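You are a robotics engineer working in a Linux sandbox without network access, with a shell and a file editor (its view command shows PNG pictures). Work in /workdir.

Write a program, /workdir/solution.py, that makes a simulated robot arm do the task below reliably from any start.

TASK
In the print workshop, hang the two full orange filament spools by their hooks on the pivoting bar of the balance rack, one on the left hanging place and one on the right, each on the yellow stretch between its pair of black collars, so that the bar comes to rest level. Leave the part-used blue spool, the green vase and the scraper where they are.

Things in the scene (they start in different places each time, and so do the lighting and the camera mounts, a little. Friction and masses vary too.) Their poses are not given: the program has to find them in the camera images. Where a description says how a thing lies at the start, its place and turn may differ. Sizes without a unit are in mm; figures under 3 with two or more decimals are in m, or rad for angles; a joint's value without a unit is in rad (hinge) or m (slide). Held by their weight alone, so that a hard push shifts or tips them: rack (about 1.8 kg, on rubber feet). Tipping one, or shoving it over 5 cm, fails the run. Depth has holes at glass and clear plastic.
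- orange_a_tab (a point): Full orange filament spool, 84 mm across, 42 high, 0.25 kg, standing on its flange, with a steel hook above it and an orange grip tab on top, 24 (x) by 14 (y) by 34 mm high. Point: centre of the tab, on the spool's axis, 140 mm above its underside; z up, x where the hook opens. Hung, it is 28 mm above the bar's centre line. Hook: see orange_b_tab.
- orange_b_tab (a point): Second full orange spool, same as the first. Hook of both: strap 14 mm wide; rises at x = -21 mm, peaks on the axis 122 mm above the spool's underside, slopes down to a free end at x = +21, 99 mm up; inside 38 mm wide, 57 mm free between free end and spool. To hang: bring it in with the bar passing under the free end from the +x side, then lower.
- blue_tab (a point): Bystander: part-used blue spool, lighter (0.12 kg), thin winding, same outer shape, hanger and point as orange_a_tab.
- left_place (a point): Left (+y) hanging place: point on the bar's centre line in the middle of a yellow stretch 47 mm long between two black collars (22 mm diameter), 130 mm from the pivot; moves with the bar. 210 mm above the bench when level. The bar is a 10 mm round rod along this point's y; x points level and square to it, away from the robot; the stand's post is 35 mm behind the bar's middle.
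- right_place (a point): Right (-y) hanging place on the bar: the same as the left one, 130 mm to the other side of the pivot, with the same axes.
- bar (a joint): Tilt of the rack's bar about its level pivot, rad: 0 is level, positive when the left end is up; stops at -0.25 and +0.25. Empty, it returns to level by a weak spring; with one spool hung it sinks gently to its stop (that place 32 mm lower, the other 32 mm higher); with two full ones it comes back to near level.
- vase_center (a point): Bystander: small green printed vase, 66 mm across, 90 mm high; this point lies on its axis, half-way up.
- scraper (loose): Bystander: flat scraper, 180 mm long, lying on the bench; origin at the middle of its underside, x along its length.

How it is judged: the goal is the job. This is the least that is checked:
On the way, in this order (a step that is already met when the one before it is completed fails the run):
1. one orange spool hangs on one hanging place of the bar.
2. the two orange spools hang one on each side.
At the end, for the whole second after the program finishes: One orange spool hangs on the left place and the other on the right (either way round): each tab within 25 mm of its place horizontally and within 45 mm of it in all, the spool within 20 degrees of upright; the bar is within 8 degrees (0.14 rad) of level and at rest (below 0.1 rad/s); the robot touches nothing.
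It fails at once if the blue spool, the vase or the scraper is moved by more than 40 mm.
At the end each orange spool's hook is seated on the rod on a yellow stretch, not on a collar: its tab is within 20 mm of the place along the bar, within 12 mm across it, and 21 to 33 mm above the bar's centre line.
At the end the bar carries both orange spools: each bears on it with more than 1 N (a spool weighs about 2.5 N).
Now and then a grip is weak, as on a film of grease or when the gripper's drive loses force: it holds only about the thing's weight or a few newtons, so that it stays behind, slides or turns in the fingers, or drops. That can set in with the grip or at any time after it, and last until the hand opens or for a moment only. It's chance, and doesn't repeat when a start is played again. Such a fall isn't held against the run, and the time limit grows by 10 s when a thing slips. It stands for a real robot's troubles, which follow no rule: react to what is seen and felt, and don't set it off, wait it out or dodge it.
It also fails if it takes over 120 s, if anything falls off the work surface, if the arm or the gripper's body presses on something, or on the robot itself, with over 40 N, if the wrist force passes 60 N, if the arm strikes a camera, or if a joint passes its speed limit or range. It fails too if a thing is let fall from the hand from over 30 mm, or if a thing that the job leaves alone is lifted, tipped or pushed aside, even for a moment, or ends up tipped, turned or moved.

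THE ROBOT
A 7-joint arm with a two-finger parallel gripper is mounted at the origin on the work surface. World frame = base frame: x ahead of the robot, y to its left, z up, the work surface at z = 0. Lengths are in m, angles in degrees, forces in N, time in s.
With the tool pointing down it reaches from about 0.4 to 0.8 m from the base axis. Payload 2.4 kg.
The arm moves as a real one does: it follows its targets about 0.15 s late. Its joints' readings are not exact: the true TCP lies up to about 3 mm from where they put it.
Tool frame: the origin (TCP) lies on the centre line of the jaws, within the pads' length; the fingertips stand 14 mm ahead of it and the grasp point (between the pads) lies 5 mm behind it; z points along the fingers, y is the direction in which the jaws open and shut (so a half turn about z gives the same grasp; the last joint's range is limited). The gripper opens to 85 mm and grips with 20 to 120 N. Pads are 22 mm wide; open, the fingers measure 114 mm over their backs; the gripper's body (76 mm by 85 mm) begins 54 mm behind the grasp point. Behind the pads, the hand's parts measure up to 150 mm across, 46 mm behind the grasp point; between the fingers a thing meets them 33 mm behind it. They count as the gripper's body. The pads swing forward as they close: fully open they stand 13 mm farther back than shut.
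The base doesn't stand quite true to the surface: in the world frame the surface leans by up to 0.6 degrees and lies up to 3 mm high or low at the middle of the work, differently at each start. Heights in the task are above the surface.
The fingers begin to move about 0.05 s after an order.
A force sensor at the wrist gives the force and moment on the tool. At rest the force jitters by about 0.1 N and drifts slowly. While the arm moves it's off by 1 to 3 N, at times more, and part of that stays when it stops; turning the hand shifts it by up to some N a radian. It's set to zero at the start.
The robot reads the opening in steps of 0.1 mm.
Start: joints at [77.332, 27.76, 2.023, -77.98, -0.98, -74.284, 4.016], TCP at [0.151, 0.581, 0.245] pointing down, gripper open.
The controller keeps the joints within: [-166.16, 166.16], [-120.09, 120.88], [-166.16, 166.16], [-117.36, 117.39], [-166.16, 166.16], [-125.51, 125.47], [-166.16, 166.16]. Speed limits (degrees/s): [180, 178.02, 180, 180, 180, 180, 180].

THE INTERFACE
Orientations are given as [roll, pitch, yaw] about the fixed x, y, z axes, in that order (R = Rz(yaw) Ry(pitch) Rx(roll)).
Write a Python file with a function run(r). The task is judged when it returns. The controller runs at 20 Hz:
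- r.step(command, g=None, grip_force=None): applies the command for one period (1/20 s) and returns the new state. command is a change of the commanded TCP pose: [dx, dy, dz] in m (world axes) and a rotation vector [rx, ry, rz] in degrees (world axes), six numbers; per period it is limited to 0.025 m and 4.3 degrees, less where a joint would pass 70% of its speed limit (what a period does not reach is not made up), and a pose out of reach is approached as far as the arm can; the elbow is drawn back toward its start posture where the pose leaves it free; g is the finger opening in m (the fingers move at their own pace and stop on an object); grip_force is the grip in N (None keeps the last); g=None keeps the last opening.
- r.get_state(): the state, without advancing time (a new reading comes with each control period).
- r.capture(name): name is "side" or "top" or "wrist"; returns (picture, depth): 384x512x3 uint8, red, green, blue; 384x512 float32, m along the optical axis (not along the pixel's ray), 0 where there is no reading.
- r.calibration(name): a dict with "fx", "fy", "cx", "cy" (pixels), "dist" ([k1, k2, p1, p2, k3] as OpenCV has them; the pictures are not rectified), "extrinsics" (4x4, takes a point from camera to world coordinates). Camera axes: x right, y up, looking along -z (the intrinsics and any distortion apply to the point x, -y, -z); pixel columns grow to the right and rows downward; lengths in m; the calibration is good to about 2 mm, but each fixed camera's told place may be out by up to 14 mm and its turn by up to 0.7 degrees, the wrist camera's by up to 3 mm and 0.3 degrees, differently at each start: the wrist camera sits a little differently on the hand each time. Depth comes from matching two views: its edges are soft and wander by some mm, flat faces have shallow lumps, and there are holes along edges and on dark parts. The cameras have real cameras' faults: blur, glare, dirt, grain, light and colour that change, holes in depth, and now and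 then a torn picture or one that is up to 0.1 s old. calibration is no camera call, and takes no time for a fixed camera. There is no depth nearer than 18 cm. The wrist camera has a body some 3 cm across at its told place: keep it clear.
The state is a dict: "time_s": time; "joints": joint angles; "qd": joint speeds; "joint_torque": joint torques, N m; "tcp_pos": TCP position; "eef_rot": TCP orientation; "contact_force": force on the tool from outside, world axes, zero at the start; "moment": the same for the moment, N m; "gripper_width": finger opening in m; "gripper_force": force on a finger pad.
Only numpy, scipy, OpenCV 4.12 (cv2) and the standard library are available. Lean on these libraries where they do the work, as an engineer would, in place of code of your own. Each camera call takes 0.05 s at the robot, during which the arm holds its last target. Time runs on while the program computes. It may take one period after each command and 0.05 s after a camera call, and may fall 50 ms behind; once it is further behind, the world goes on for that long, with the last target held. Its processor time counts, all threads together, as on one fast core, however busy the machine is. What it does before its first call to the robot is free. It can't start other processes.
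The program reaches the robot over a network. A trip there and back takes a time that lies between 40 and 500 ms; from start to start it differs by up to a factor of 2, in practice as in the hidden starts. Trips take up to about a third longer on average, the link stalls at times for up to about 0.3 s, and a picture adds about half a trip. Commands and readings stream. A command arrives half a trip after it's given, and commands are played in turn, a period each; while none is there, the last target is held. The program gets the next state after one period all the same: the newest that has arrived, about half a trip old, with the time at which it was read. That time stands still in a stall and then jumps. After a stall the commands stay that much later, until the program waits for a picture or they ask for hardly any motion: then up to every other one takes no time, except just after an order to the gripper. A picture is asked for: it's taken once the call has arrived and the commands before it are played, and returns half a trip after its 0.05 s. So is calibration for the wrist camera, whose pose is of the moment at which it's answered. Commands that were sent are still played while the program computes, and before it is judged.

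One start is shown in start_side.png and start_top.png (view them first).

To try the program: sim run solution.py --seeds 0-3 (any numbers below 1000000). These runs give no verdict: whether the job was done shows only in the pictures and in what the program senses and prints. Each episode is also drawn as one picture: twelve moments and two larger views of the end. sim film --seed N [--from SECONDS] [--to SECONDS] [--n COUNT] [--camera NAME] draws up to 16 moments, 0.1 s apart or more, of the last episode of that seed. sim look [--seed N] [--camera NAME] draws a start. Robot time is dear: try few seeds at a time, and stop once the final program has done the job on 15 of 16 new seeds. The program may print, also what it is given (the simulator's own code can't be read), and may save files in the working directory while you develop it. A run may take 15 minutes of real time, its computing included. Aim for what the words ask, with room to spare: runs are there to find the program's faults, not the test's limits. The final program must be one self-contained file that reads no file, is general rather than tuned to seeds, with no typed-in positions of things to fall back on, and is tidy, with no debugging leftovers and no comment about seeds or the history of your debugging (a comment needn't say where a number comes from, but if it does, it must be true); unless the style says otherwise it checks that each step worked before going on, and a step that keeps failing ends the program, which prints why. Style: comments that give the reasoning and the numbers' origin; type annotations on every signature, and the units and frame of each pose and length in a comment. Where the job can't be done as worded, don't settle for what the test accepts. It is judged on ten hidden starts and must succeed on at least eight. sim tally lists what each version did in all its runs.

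View /workdir/start_side.png

View /workdir/start_top.png

```bash
cd /workdir; ls -la; sim --help; nproc; python3 -c "import cv2,scipy,numpy;print(cv2.__version__,scipy.__version__,numpy.__version__)"; python3 -c "import matplotlib"
```

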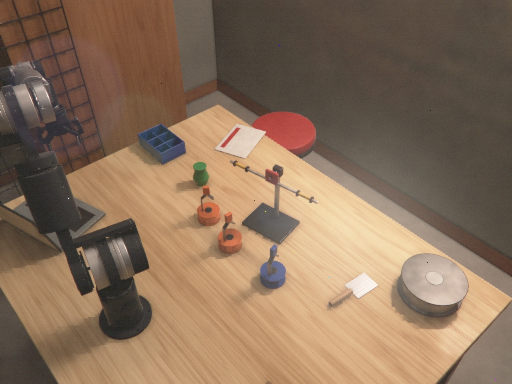

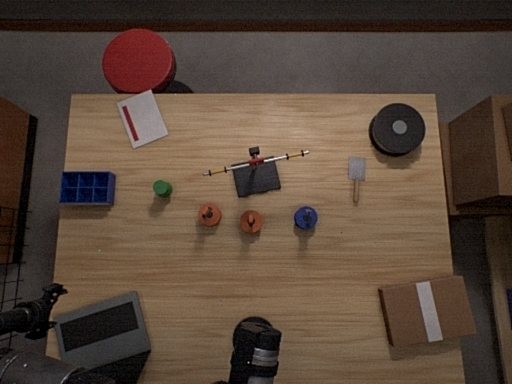

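```text
total 580
drwxr-xr-x  3 agent agent   4096 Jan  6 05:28 .
drwxr-xr-x 23 root  root    4096 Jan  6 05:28 ..
drwxr-xr-x  2 agent agent   4096 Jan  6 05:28 pics
-rw-r--r--  1 agent agent 302031 Jan  1  1970 start_side.png
-rw-r--r--  1 agent agent 274665 Jan  1  1970 start_top.png
usage: sim [-h] {run,look,film,tally} ...

positional arguments:
  {run,look,film,tally}

options:
  -h, --help            show this help message and exit
4
4.12.0 1.16.1 2.3.5
Traceback (most recent call last):
  File "<string>", line 1, in <module>
    import matplotlib
ModuleNotFoundError: No module named 'matplotlib'
```

```bash
cd /workdir; for c in run look film tally; do sim $c --help; done; ls pics; for s in 1 2 3 4 5 6; do sim look --seed $s --camera top; done; sim look --seed 1 --camera wrist
```

```text
usage: sim run [-h] [--seeds SEEDS] [--film] program

positional arguments:
  program

options:
  -h, --help     show this help message and exit
  --seeds SEEDS
  --film
usage: sim look [-h] [--seed SEED] [--camera CAMERA]

options:
  -h, --help       show this help message and exit
  --seed SEED
  --camera CAMERA
usage: sim film [-h] [--seed SEED] [--from START] [--to STOP] [--n N]
                [--camera CAMERA]

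options:
  -h, --help       show this help message and exit
  --seed SEED
  --from START
  --to STOP
  --n N
  --camera CAMERA
usage: sim tally [-h] [program]

positional arguments:
  program

options:
  -h, --help  show this help message and exit
picture: /workdir/pics/look_1.png
picture: /workdir/pics/look_2.png
picture: /workdir/pics/look_3.png
picture: /workdir/pics/look_4.png
picture: /workdir/pics/look_5.png
picture: /workdir/pics/look_6.png
picture: /workdir/pics/look_7.png
```

```bash
cd /workdir; python3 -c "
import cv2,numpy as np
a=[cv2.imread(f'pics/look_{i}.png') for i in range(1,8)]
print([x.shape for x in a])
cv2.imwrite('m.png',np.vstack([np.hstack(a[:3]),np.hstack(a[3:6])]))"
```

View /workdir/m.png

View /workdir/pics/look_7.png

```text
[(384, 512, 3), (384, 512, 3), (384, 512, 3), (384, 512, 3), (384, 512, 3), (384, 512, 3), (384, 512, 3)]
```

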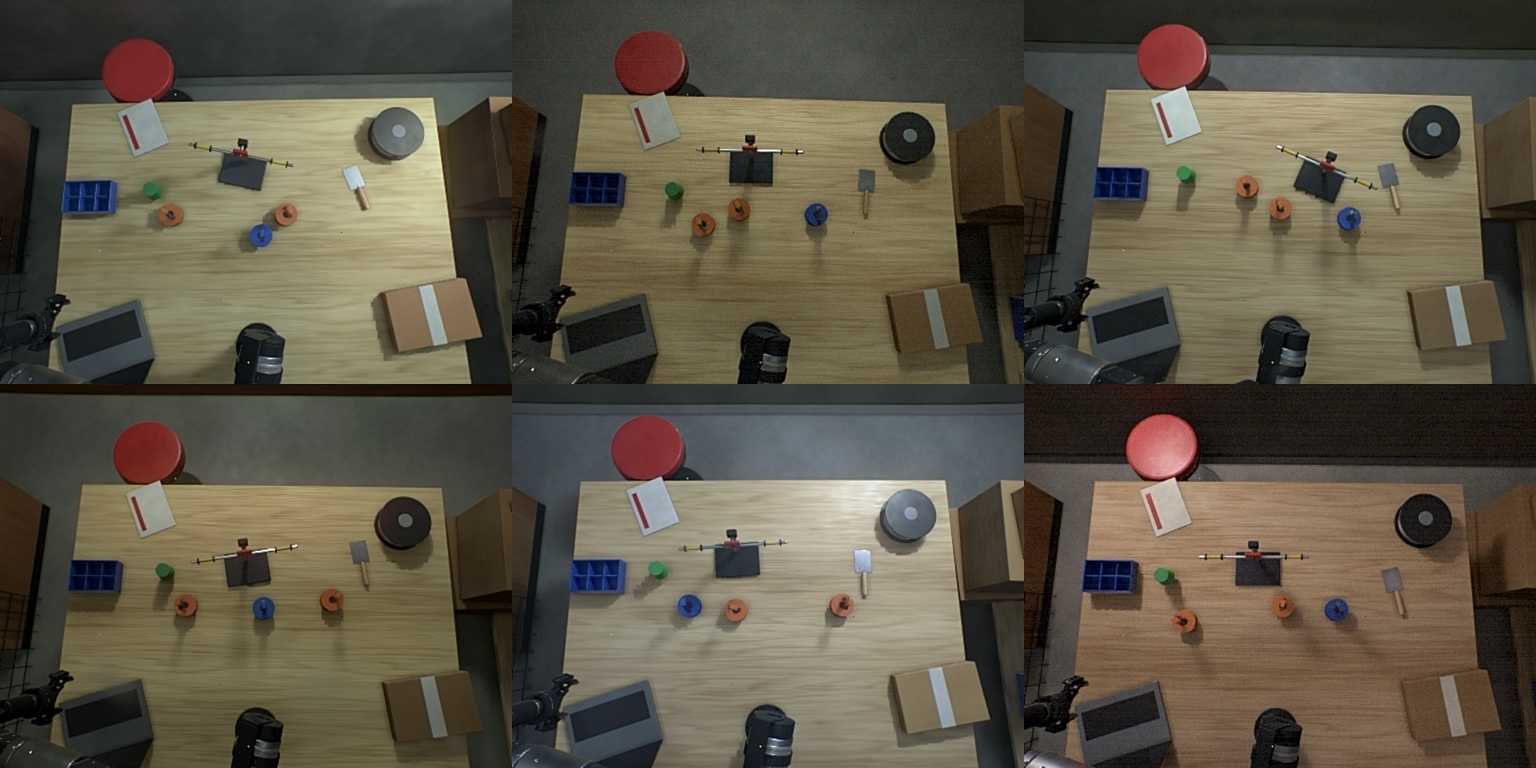

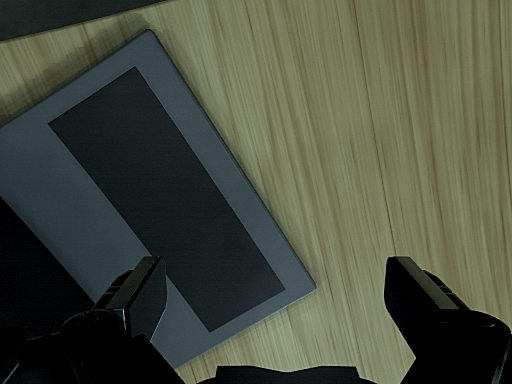

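```bash
cd /workdir; mkdir -p d; cat > ex0.py <<'E'
import numpy as np, pickle
def run(r):
    np.set_printoptions(precision=4,suppress=True)
    s=r.get_state(); print(s)
    out={}
    for n in ['top','side','wrist']:
        c=r.calibration(n); print(n,c, r.get_state()['time_s'])
        out[n]=(r.capture(n),c); print(r.get_state()['time_s'])
    out['s']=s
    pickle.dump(out,open('d/ex0.pkl','wb'))
E
sim run ex0.py --seeds 1
```

```text
seed 1: ran (3.4 s)
  peaks (forces smoothed over 0.04 s; joint_speed as a share of its limit): {'wrist_N': 0.02, 'joint_speed': 0.0}
  printed:
    {'time_s': 0.0, 'joints': array([ 77.3333,  27.761 ,   2.0268, -78.0293,  -0.9745, -74.284 ,
             4.0164]), 'qd': array([-0.1435, -0.0109,  0.1739,  0.1382,  0.1037,  0.0721,  0.0596]), 'joint_torque': array([ -0.3396, -39.0838,  -1.6224,  14.3078,  -0.6024,   0.0238,
             0.034 ]), 'tcp_pos': array([0.1511, 0.5803, 0.2449]), 'eef_rot': array([-179.9979,    0.0576,   75.4104]), 'contact_force': array([0., 0., 0.]), 'moment': array([ 0.0063, -0.0144,  0.0043]), 'gripper_force': 0.0, 'gripper_width': 0.085396}
    top {'fx': 341.26933333333335, 'fy': 341.26933333333335, 'cx': 255.5, 'cy': 191.5, 'dist': array([-0.05,  0.06,  0.  ,  0.  ,  0.  ]), 'extrinsics': array([[-0.0196,  0.9836, -0.1793,  0.3162],
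           [-0.9998, -0.0209, -0.0054,  0.0084],
           [-0.0091,  0.1791,  0.9838,  1.3   ],
           [ 0.    ,  0.    ,  0.    ,  1.    ]])} 0.0
    0.3833
    side {'fx': 484.40000000000003, 'fy': 484.40000000000003, 'cx': 252.38000000000002, 'cy': 198.45999999999998, 'dist': array([0.0188, 0.    , 0.    , 0.    , 0.    ]), 'extrinsics': array([[ 0.7419,  0.4865, -0.4614, -0.2275],
           [-0.6699,  0.5106, -0.539 , -0.8915],
           [-0.0266,  0.709 ,  0.7047,  1.303 ],
           [ 0.    ,  0.    ,  0.    ,  1.    ]])} 0.3833
    1.0083
    wrist {'fx': 359.016, 'fy': 359.016, 'cx': 260.62, 'cy': 196.228, 'dist': array([0.1139, 0.    , 0.    , 0.    , 0.    ]), 'extrinsics': array([[ 0.9679,  0.2422,  0.0674,  0.1618],
           [-0.2514,  0.9325,  0.2593,  0.6476],
           [-0.0001, -0.2679,  0.9634,  0.3728],
           [ 0.    ,  0.    ,  0.    ,  1.    ]])} 1.3667
    1.9333
1 run
```

```bash
cd /workdir; cat > v.py <<'E'
import pickle,numpy as np,cv2
def cloud(d,c):
    v,u=np.mgrid[:384,:512]
    K=np.array([[c['fx'],0,c['cx']],[0,c['fy'],c['cy']],[0,0,1]])
    n=cv2.undistortPoints(np.stack([u,v],-1).reshape(-1,1,2).astype(np.float32),K,np.array(c['dist'])).reshape(384,512,2)
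    P=np.stack([n[...,0]*d,-n[...,1]*d,-d],-1)
    E=np.array(c['extrinsics']); return P@E[:3,:3].T+E[:3,3]
def hm(d,c,zmax=.27):
    z=cloud(d,c)[...,2]
    h=cv2.applyColorMap(np.clip((z+.02)/(zmax+.02)*255,0,255).astype(np.uint8),cv2.COLORMAP_TURBO); h[d==0]=0
    return h
E
python3 -c "
from v import *
o=pickle.load(open('d/ex0.pkl','rb'))
rows=[]
for n in ['top','side']:
    (im,d),c=o[n]
    s=np.s_[110:290,130:380]
    rows.append(cv2.resize(np.hstack([im[...,::-1][s],hm(d,c)[s]]),None,fx=3,fy=3,interpolation=0))
cv2.imwrite('m.png',np.vstack(rows))
(im,d),c=o['top'];P=cloud(d,c)
for u,v in [(171,215),(286,214),(261,236),(243,155),(243,143),(243,175),(152,190),(200,260),(350,260),(300,120)]: print(P[v,u])
"
```

View /workdir/m.png

```text
[0.31621067 0.00835051 1.30003777]
[0.31621067 0.00835051 1.30003777]
[0.31621067 0.00835051 1.30003777]
[0.31621067 0.00835051 1.30003777]
[0.6733659  0.05199959 0.23051627]
[0.61843673 0.06285167 0.00526088]
[0.55075132 0.39162362 0.08729305]
[ 0.29629302  0.22907103 -0.00126442]
[ 0.28446673 -0.33754024 -0.01658709]
[ 0.84741762 -0.17140124 -0.01270567]
```

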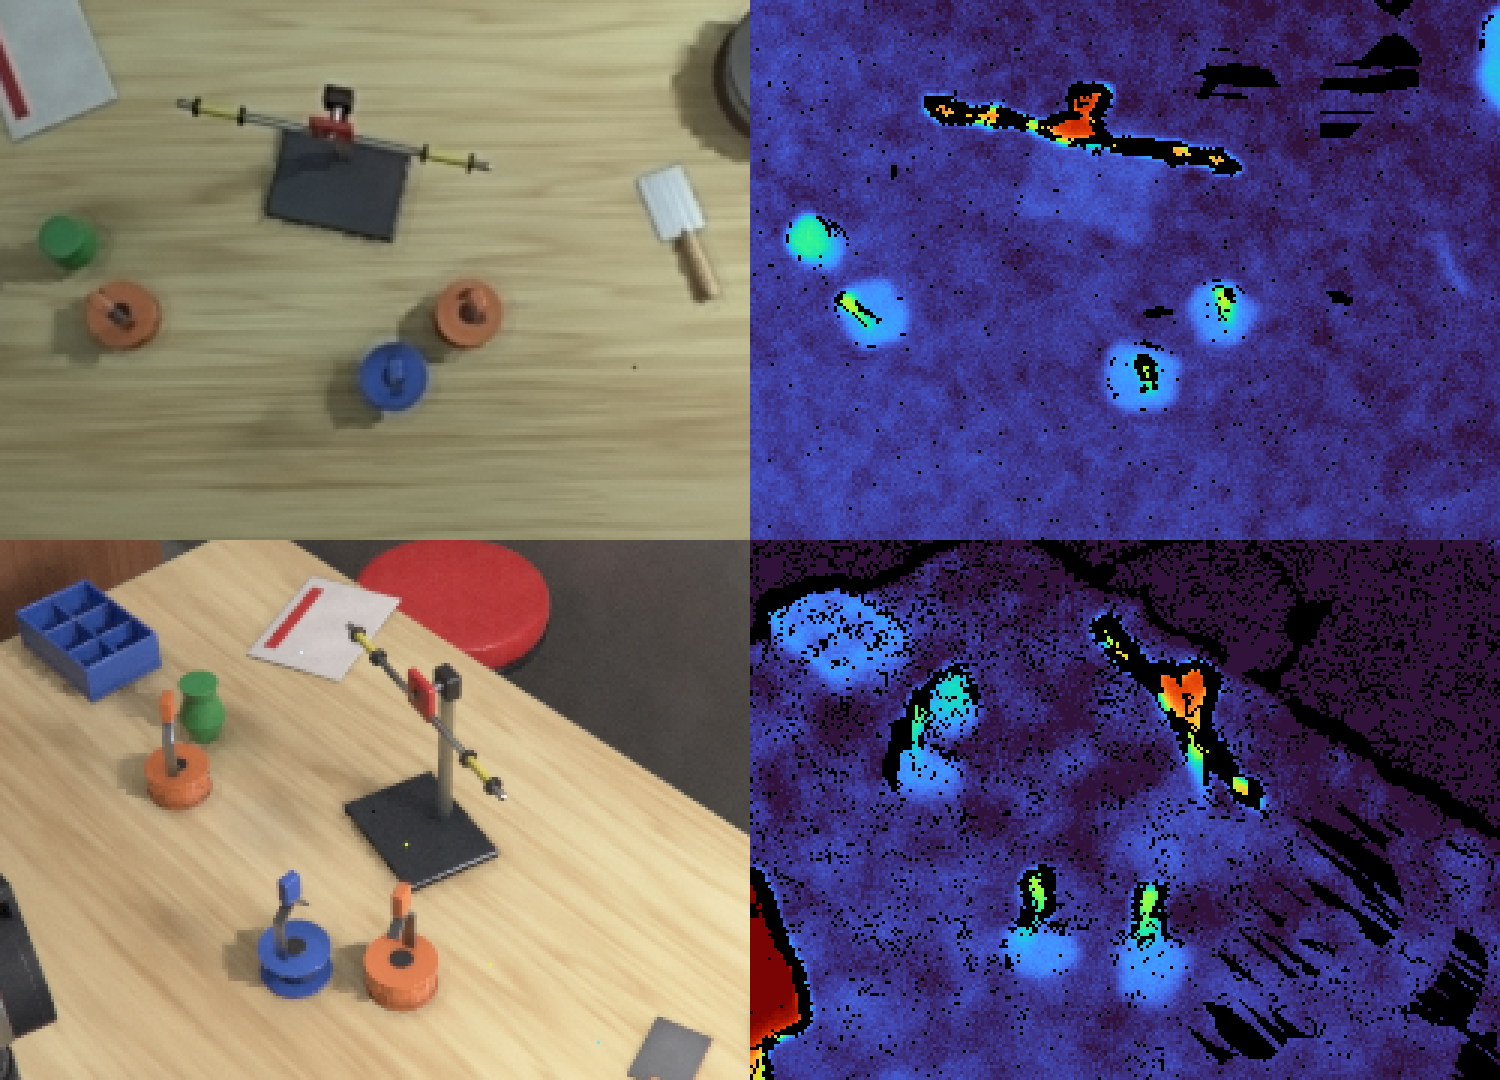

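```bash
cd /workdir; cat > ex1.py <<'E'
import numpy as np, pickle, cv2, os, time
from scipy.spatial.transform import Rotation as Rot
def cloud(d,c):
    v,u=np.mgrid[:384,:512]
    K=np.array([[c['fx'],0,c['cx']],[0,c['fy'],c['cy']],[0,0,1]])
    n=cv2.undistortPoints(np.stack([u,v],-1).reshape(-1,1,2).astype(np.float32),K,np.array(c['dist'])).reshape(384,512,2)
    P=np.stack([n[...,0]*d,-n[...,1]*d,-d],-1)
    E=np.array(c['extrinsics']); return P@E[:3,:3].T+E[:3,3]
def run(r):
    np.set_printoptions(precision=4,suppress=True)
    out=[]
    def cap(n):
        im=r.capture(n); c=r.calibration(n); out.append((n,im,c,r.get_state())); return im,c
    (im,d),c=cap('top'); cap('side'); cap('wrist')
    P=cloud(d,c); ok=(d>0)&(P[...,0]>.3)&(P[...,0]<.85)&(abs(P[...,1])<.42)
    t=P[ok&(abs(P[...,2])<.03)][::7]
    A=np.c_[t[:,:2],np.ones(len(t))]; pl=np.linalg.lstsq(A,t[:,2],rcond=None)[0]
    h=P[...,2]-P[...,:2]@pl[:2]-pl[2]
    f=im.astype(float)
    m=ok&(h>.025)&(h<.06)&(f[...,0]>1.35*f[...,1])
    n,l,st,_=cv2.connectedComponentsWithStats(cv2.morphologyEx(m.astype(np.uint8),cv2.MORPH_CLOSE,np.ones((3,3))))
    sp=[P[(l==i)&m].mean(0) for i in 1+np.argsort(-st[1:,4])[:2]]
    rk=np.median(P[ok&(h>.19)&(h<.28)],0); print(sp,rk,pl)
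    s=r.get_state(); cur=[s['tcp_pos'].copy(),s['eef_rot'][2]]
    def go(p,yaw):
        p=np.array(p); D=p-cur[0]; dy=yaw-cur[1]
        n=int(max(np.linalg.norm(D)/.015,abs(dy)/3,4)*1.5)
        w=np.diff(.5-.5*np.cos(np.linspace(0,np.pi,n+1)))
        for k in w: r.step([*(D*k),0,0,dy*k])
        for _ in range(8): s=r.step([0]*6)
        cur[:]=p,yaw
    go([.3,.5,.32],50)
    sp.sort(key=lambda p:-p[1])
    for p in sp:
        for dx,dy,z in [(-.068,0,.28),(0.03,0,.28),(-.02,.09,.28)]:
            go([p[0]+dx,p[1]+dy,z+.02],0); cap('wrist'); s=r.get_state(); print(s['tcp_pos']-cur[0],s['eef_rot'],s['joints'],s['contact_force'])
    for dx,dy,z in [(-.07,0,.38),(-.1,0,.33),(-.07,.13,.30),(-.07,-.13,.30)]:
        go([rk[0]+dx,rk[1]+dy,z],0); cap('wrist'); s=r.get_state(); print(s['tcp_pos']-cur[0],s['eef_rot'],s['joints'],s['contact_force'])
    cap('top');cap('side')
    pickle.dump(out,open('d/ex1_%d_%d.pkl'%(rk[0]*1000,rk[1]*1000),'wb'))
E
sim run ex1.py --seeds 1-3; ls d
```

```text
seed 1: ran (28.01 s)
  peaks (forces smoothed over 0.04 s; joint_speed as a share of its limit): {'wrist_N': 1.55, 'joint_speed': 0.31}
  printed:
    [array([0.4653, 0.3289, 0.0368]), array([ 0.4571, -0.0964,  0.0326])] [0.6472 0.0649 0.2235] [-0.0092  0.0114 -0.0019]
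    [0.0001 0.0004 0.0003] [179.9988   0.0083  -0.0033] [ 52.9671  18.3631 -12.4595 -84.6802   3.9984 -77.3979  40.2877] [-2.9339  0.3142  0.2694]
    [0.0002 0.0004 0.0007] [-179.9777   -0.0266    0.0053] [ 41.5762  27.4725  -7.3101 -71.3087   3.4065 -81.39    34.6041] [-3.0879  0.0415  0.0627]
    [0.0003 0.0003 0.0005] [-179.9971   -0.0017   -0.0154] [ 48.0012  28.7198  -2.4855 -68.9138   1.2055 -82.3876  45.7117] [-3.0508  0.2052 -0.0258]
    [0.0003 0.0004 0.0004] [179.9984  -0.0131   0.0035] [  10.1155    4.6852  -19.802  -100.8642    1.6444  -74.7193  -10.0273] [-2.9077  0.2853  0.145 ]
    [0.0001 0.0004 0.0006] [-179.9947   -0.0194   -0.0026] [  3.3942  15.9941 -13.2993 -87.7445   3.7433 -76.6784 -10.2327] [-3.1234  0.3463 -0.0795]
    [0.0002 0.0003 0.0003] [179.9965   0.0084  -0.0095] [ 12.2541   7.4347  -9.4249 -97.5538   1.2531 -75.1227   2.6295] [-2.9791  0.0377  0.1164]
    [0.0001 0.0003 0.0003] [179.9967   0.0135  -0.0046] [  9.8557  23.2496  -0.0427 -65.5021   0.0159 -91.2621   9.8563] [-3.0115 -0.0686 -0.0232]
    [0.0001 0.0005 0.0004] [179.9864   0.0004   0.0219] [ 11.3062  19.7579  -1.2739 -77.4978   0.4206 -82.7518  10.0671] [-2.9243 -0.1057  0.1235]
    [0.0001 0.0003 0.0004] [-179.9949    0.0032   -0.0098] [ 19.7394  27.2356   3.4056 -70.7578  -1.567  -82.0518  23.0297] [-2.9273  0.2201  0.246 ]
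    [0.0004 0.0003 0.0002] [-179.9971    0.0113   -0.0005] [ -2.1043  24.356   -1.3501 -75.337    0.567  -80.3249  -3.3942] [-2.7708  0.2194  0.1049]
seed 2: ran (22.77 s)
  peaks (forces smoothed over 0.04 s; joint_speed as a share of its limit): {'wrist_N': 1.84, 'joint_speed': 0.29}
  printed:
    [array([0.4916, 0.096 , 0.0463]), array([0.4359, 0.2269, 0.0434])] [0.687  0.0597 0.2421] [ 0.0067  0.0102 -0.0004]
    [0.0002 0.0003 0.001 ] [179.9986   0.0061  -0.0078] [ 51.2313   8.3183 -16.5731 -96.883    2.4491 -75.1585  34.238 ] [-0.4608 -0.4643  0.1887]
    [0.0002 0.0006 0.0014] [-179.9581   -0.0453    0.0167] [ 39.3192  18.6433 -12.5351 -84.1654   4.0908 -77.577   26.5636] [-0.8204 -0.6692 -0.1334]
    [0.0004 0.0004 0.0013] [-179.9838   -0.0214   -0.0186] [ 46.4358  17.9889  -7.0338 -84.4716   2.2174 -77.6484  39.3226] [-1.0616 -0.5813 -0.2826]
    [0.0001 0.0004 0.001 ] [179.9962   0.0082   0.012 ] [ 29.6326   7.9259 -13.5573 -97.1276   1.9147 -75.1815  15.7329] [-1.0208 -0.6923  0.1194]
    [-0.0001  0.0004  0.0011] [-179.9858   -0.0026    0.0065] [ 20.9803  19.3849  -9.106  -82.8489   3.092  -78.004   11.7681] [-1.0173 -0.7084  0.0985]
    [0.0002 0.0003 0.001 ] [179.9945   0.0077  -0.0133] [ 29.6403  15.57    -5.3086 -87.5202   1.4586 -76.9867  24.245 ] [-0.9441 -0.9374  0.1191]
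    [0.0002 0.0005 0.0011] [179.9991  -0.0146   0.0136] [  8.9603  29.1369  -0.4007 -56.7168   0.1925 -94.1325   8.6455] [-1.1735 -0.2971 -0.0627]
    [0.0002 0.0006 0.001 ] [-179.9856    0.0048    0.0035] [ 10.0458  25.0345  -1.3373 -69.9701   0.5831 -85.0042   8.8147] [-0.7829 -0.5215  0.0766]
    [0.0001 0.0003 0.001 ] [179.9937   0.003   -0.0053] [ 18.1204  32.3198   3.6116 -62.784   -1.9423 -84.9556  21.3849] [-0.9141 -0.6793  0.0394]
    [0.0005 0.0005 0.0007] [-179.9937    0.0083    0.0127] [ -3.7656  29.392    0.7792 -67.5799  -0.3794 -83.0392  -3.0184] [-0.9769 -0.551  -0.3069]
seed 3: ran (26.32 s)
  peaks (forces smoothed over 0.04 s; joint_speed as a share of its limit): {'wrist_N': 1.49, 'joint_speed': 0.28}
  printed:
    [array([0.4693, 0.0074, 0.0474]), array([0.5491, 0.1316, 0.0469])] [ 0.5946 -0.1423  0.2391] [ 0.0089 -0.007   0.0029]
    [0.0001 0.0004 0.0003] [179.9995   0.0046   0.0009] [ 31.4278  16.8799 -15.4464 -86.9305   4.5566 -76.8112  15.6089] [ 0.1458 -0.8926 -0.1946]
    [0.0002 0.0004 0.0008] [-179.9879   -0.0405    0.0046] [ 21.5752  27.6442  -8.5411 -71.2065   3.9985 -81.3894  13.4307] [ 0.145  -1.0232 -0.3716]
    [0.0002 0.0002 0.0003] [179.9944   0.0085  -0.019 ] [ 29.4971  24.1311  -4.9024 -75.954    2.0315 -80.0094  24.7223] [ 0.105  -0.9743 -0.2572]
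    [0.0002 0.0003 0.0003] [179.9978   0.002    0.0113] [  18.9605    3.4504  -13.344  -101.8857    0.8229  -74.7606    5.4471] [ 0.0186 -0.8406 -0.5022]
    [0.0001 0.0004 0.0006] [-179.9857   -0.0251    0.0016] [ 12.2898  15.4309  -9.3346 -88.0619   2.555  -76.6888   2.7319] [ 0.0559 -1.0261 -0.3892]
    [0.0001 0.0004 0.0003] [179.9954   0.009    0.0077] [ 21.5473   9.6094  -5.7138 -94.9228   0.9815 -75.5266  15.6949] [ 0.1342 -1.2029 -0.2296]
    [0.0002 0.0004 0.0004] [179.9977  -0.0092   0.0093] [ -6.5403  19.4888  -7.1218 -71.2333   2.3706 -89.4081 -13.2564] [ 0.0913 -0.883  -0.2893]
    [0.0002 0.0003 0.0004] [179.996    0.0056   0.0006] [ -6.6234  16.1984  -7.1989 -82.6346   2.0215 -81.2979 -13.8111] [ 0.1673 -1.0851 -0.1727]
    [0.     0.0002 0.0003] [179.9962   0.0154  -0.0155] [  3.9779  17.1522  -2.0121 -85.3496   0.6043 -77.5244   1.9749] [ 0.1827 -1.1418 -0.0721]
    [0.0005 0.0002 0.0007] [179.9766  -0.0437   0.0097] [-21.9936  26.043   -3.1646 -72.9566   1.4033 -80.9879 -25.0309] [ 0.1592 -0.6631 -0.2789]
seed 1 drawn, picture: /workdir/pics/film_4_1.png
seed 2 drawn, picture: /workdir/pics/film_4_2.png
seed 3 drawn, picture: /workdir/pics/film_4_3.png
3 run
ex0.pkl
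ex1_594_-142.pkl
ex1_647_64.pkl
ex1_687_59.pkl
```

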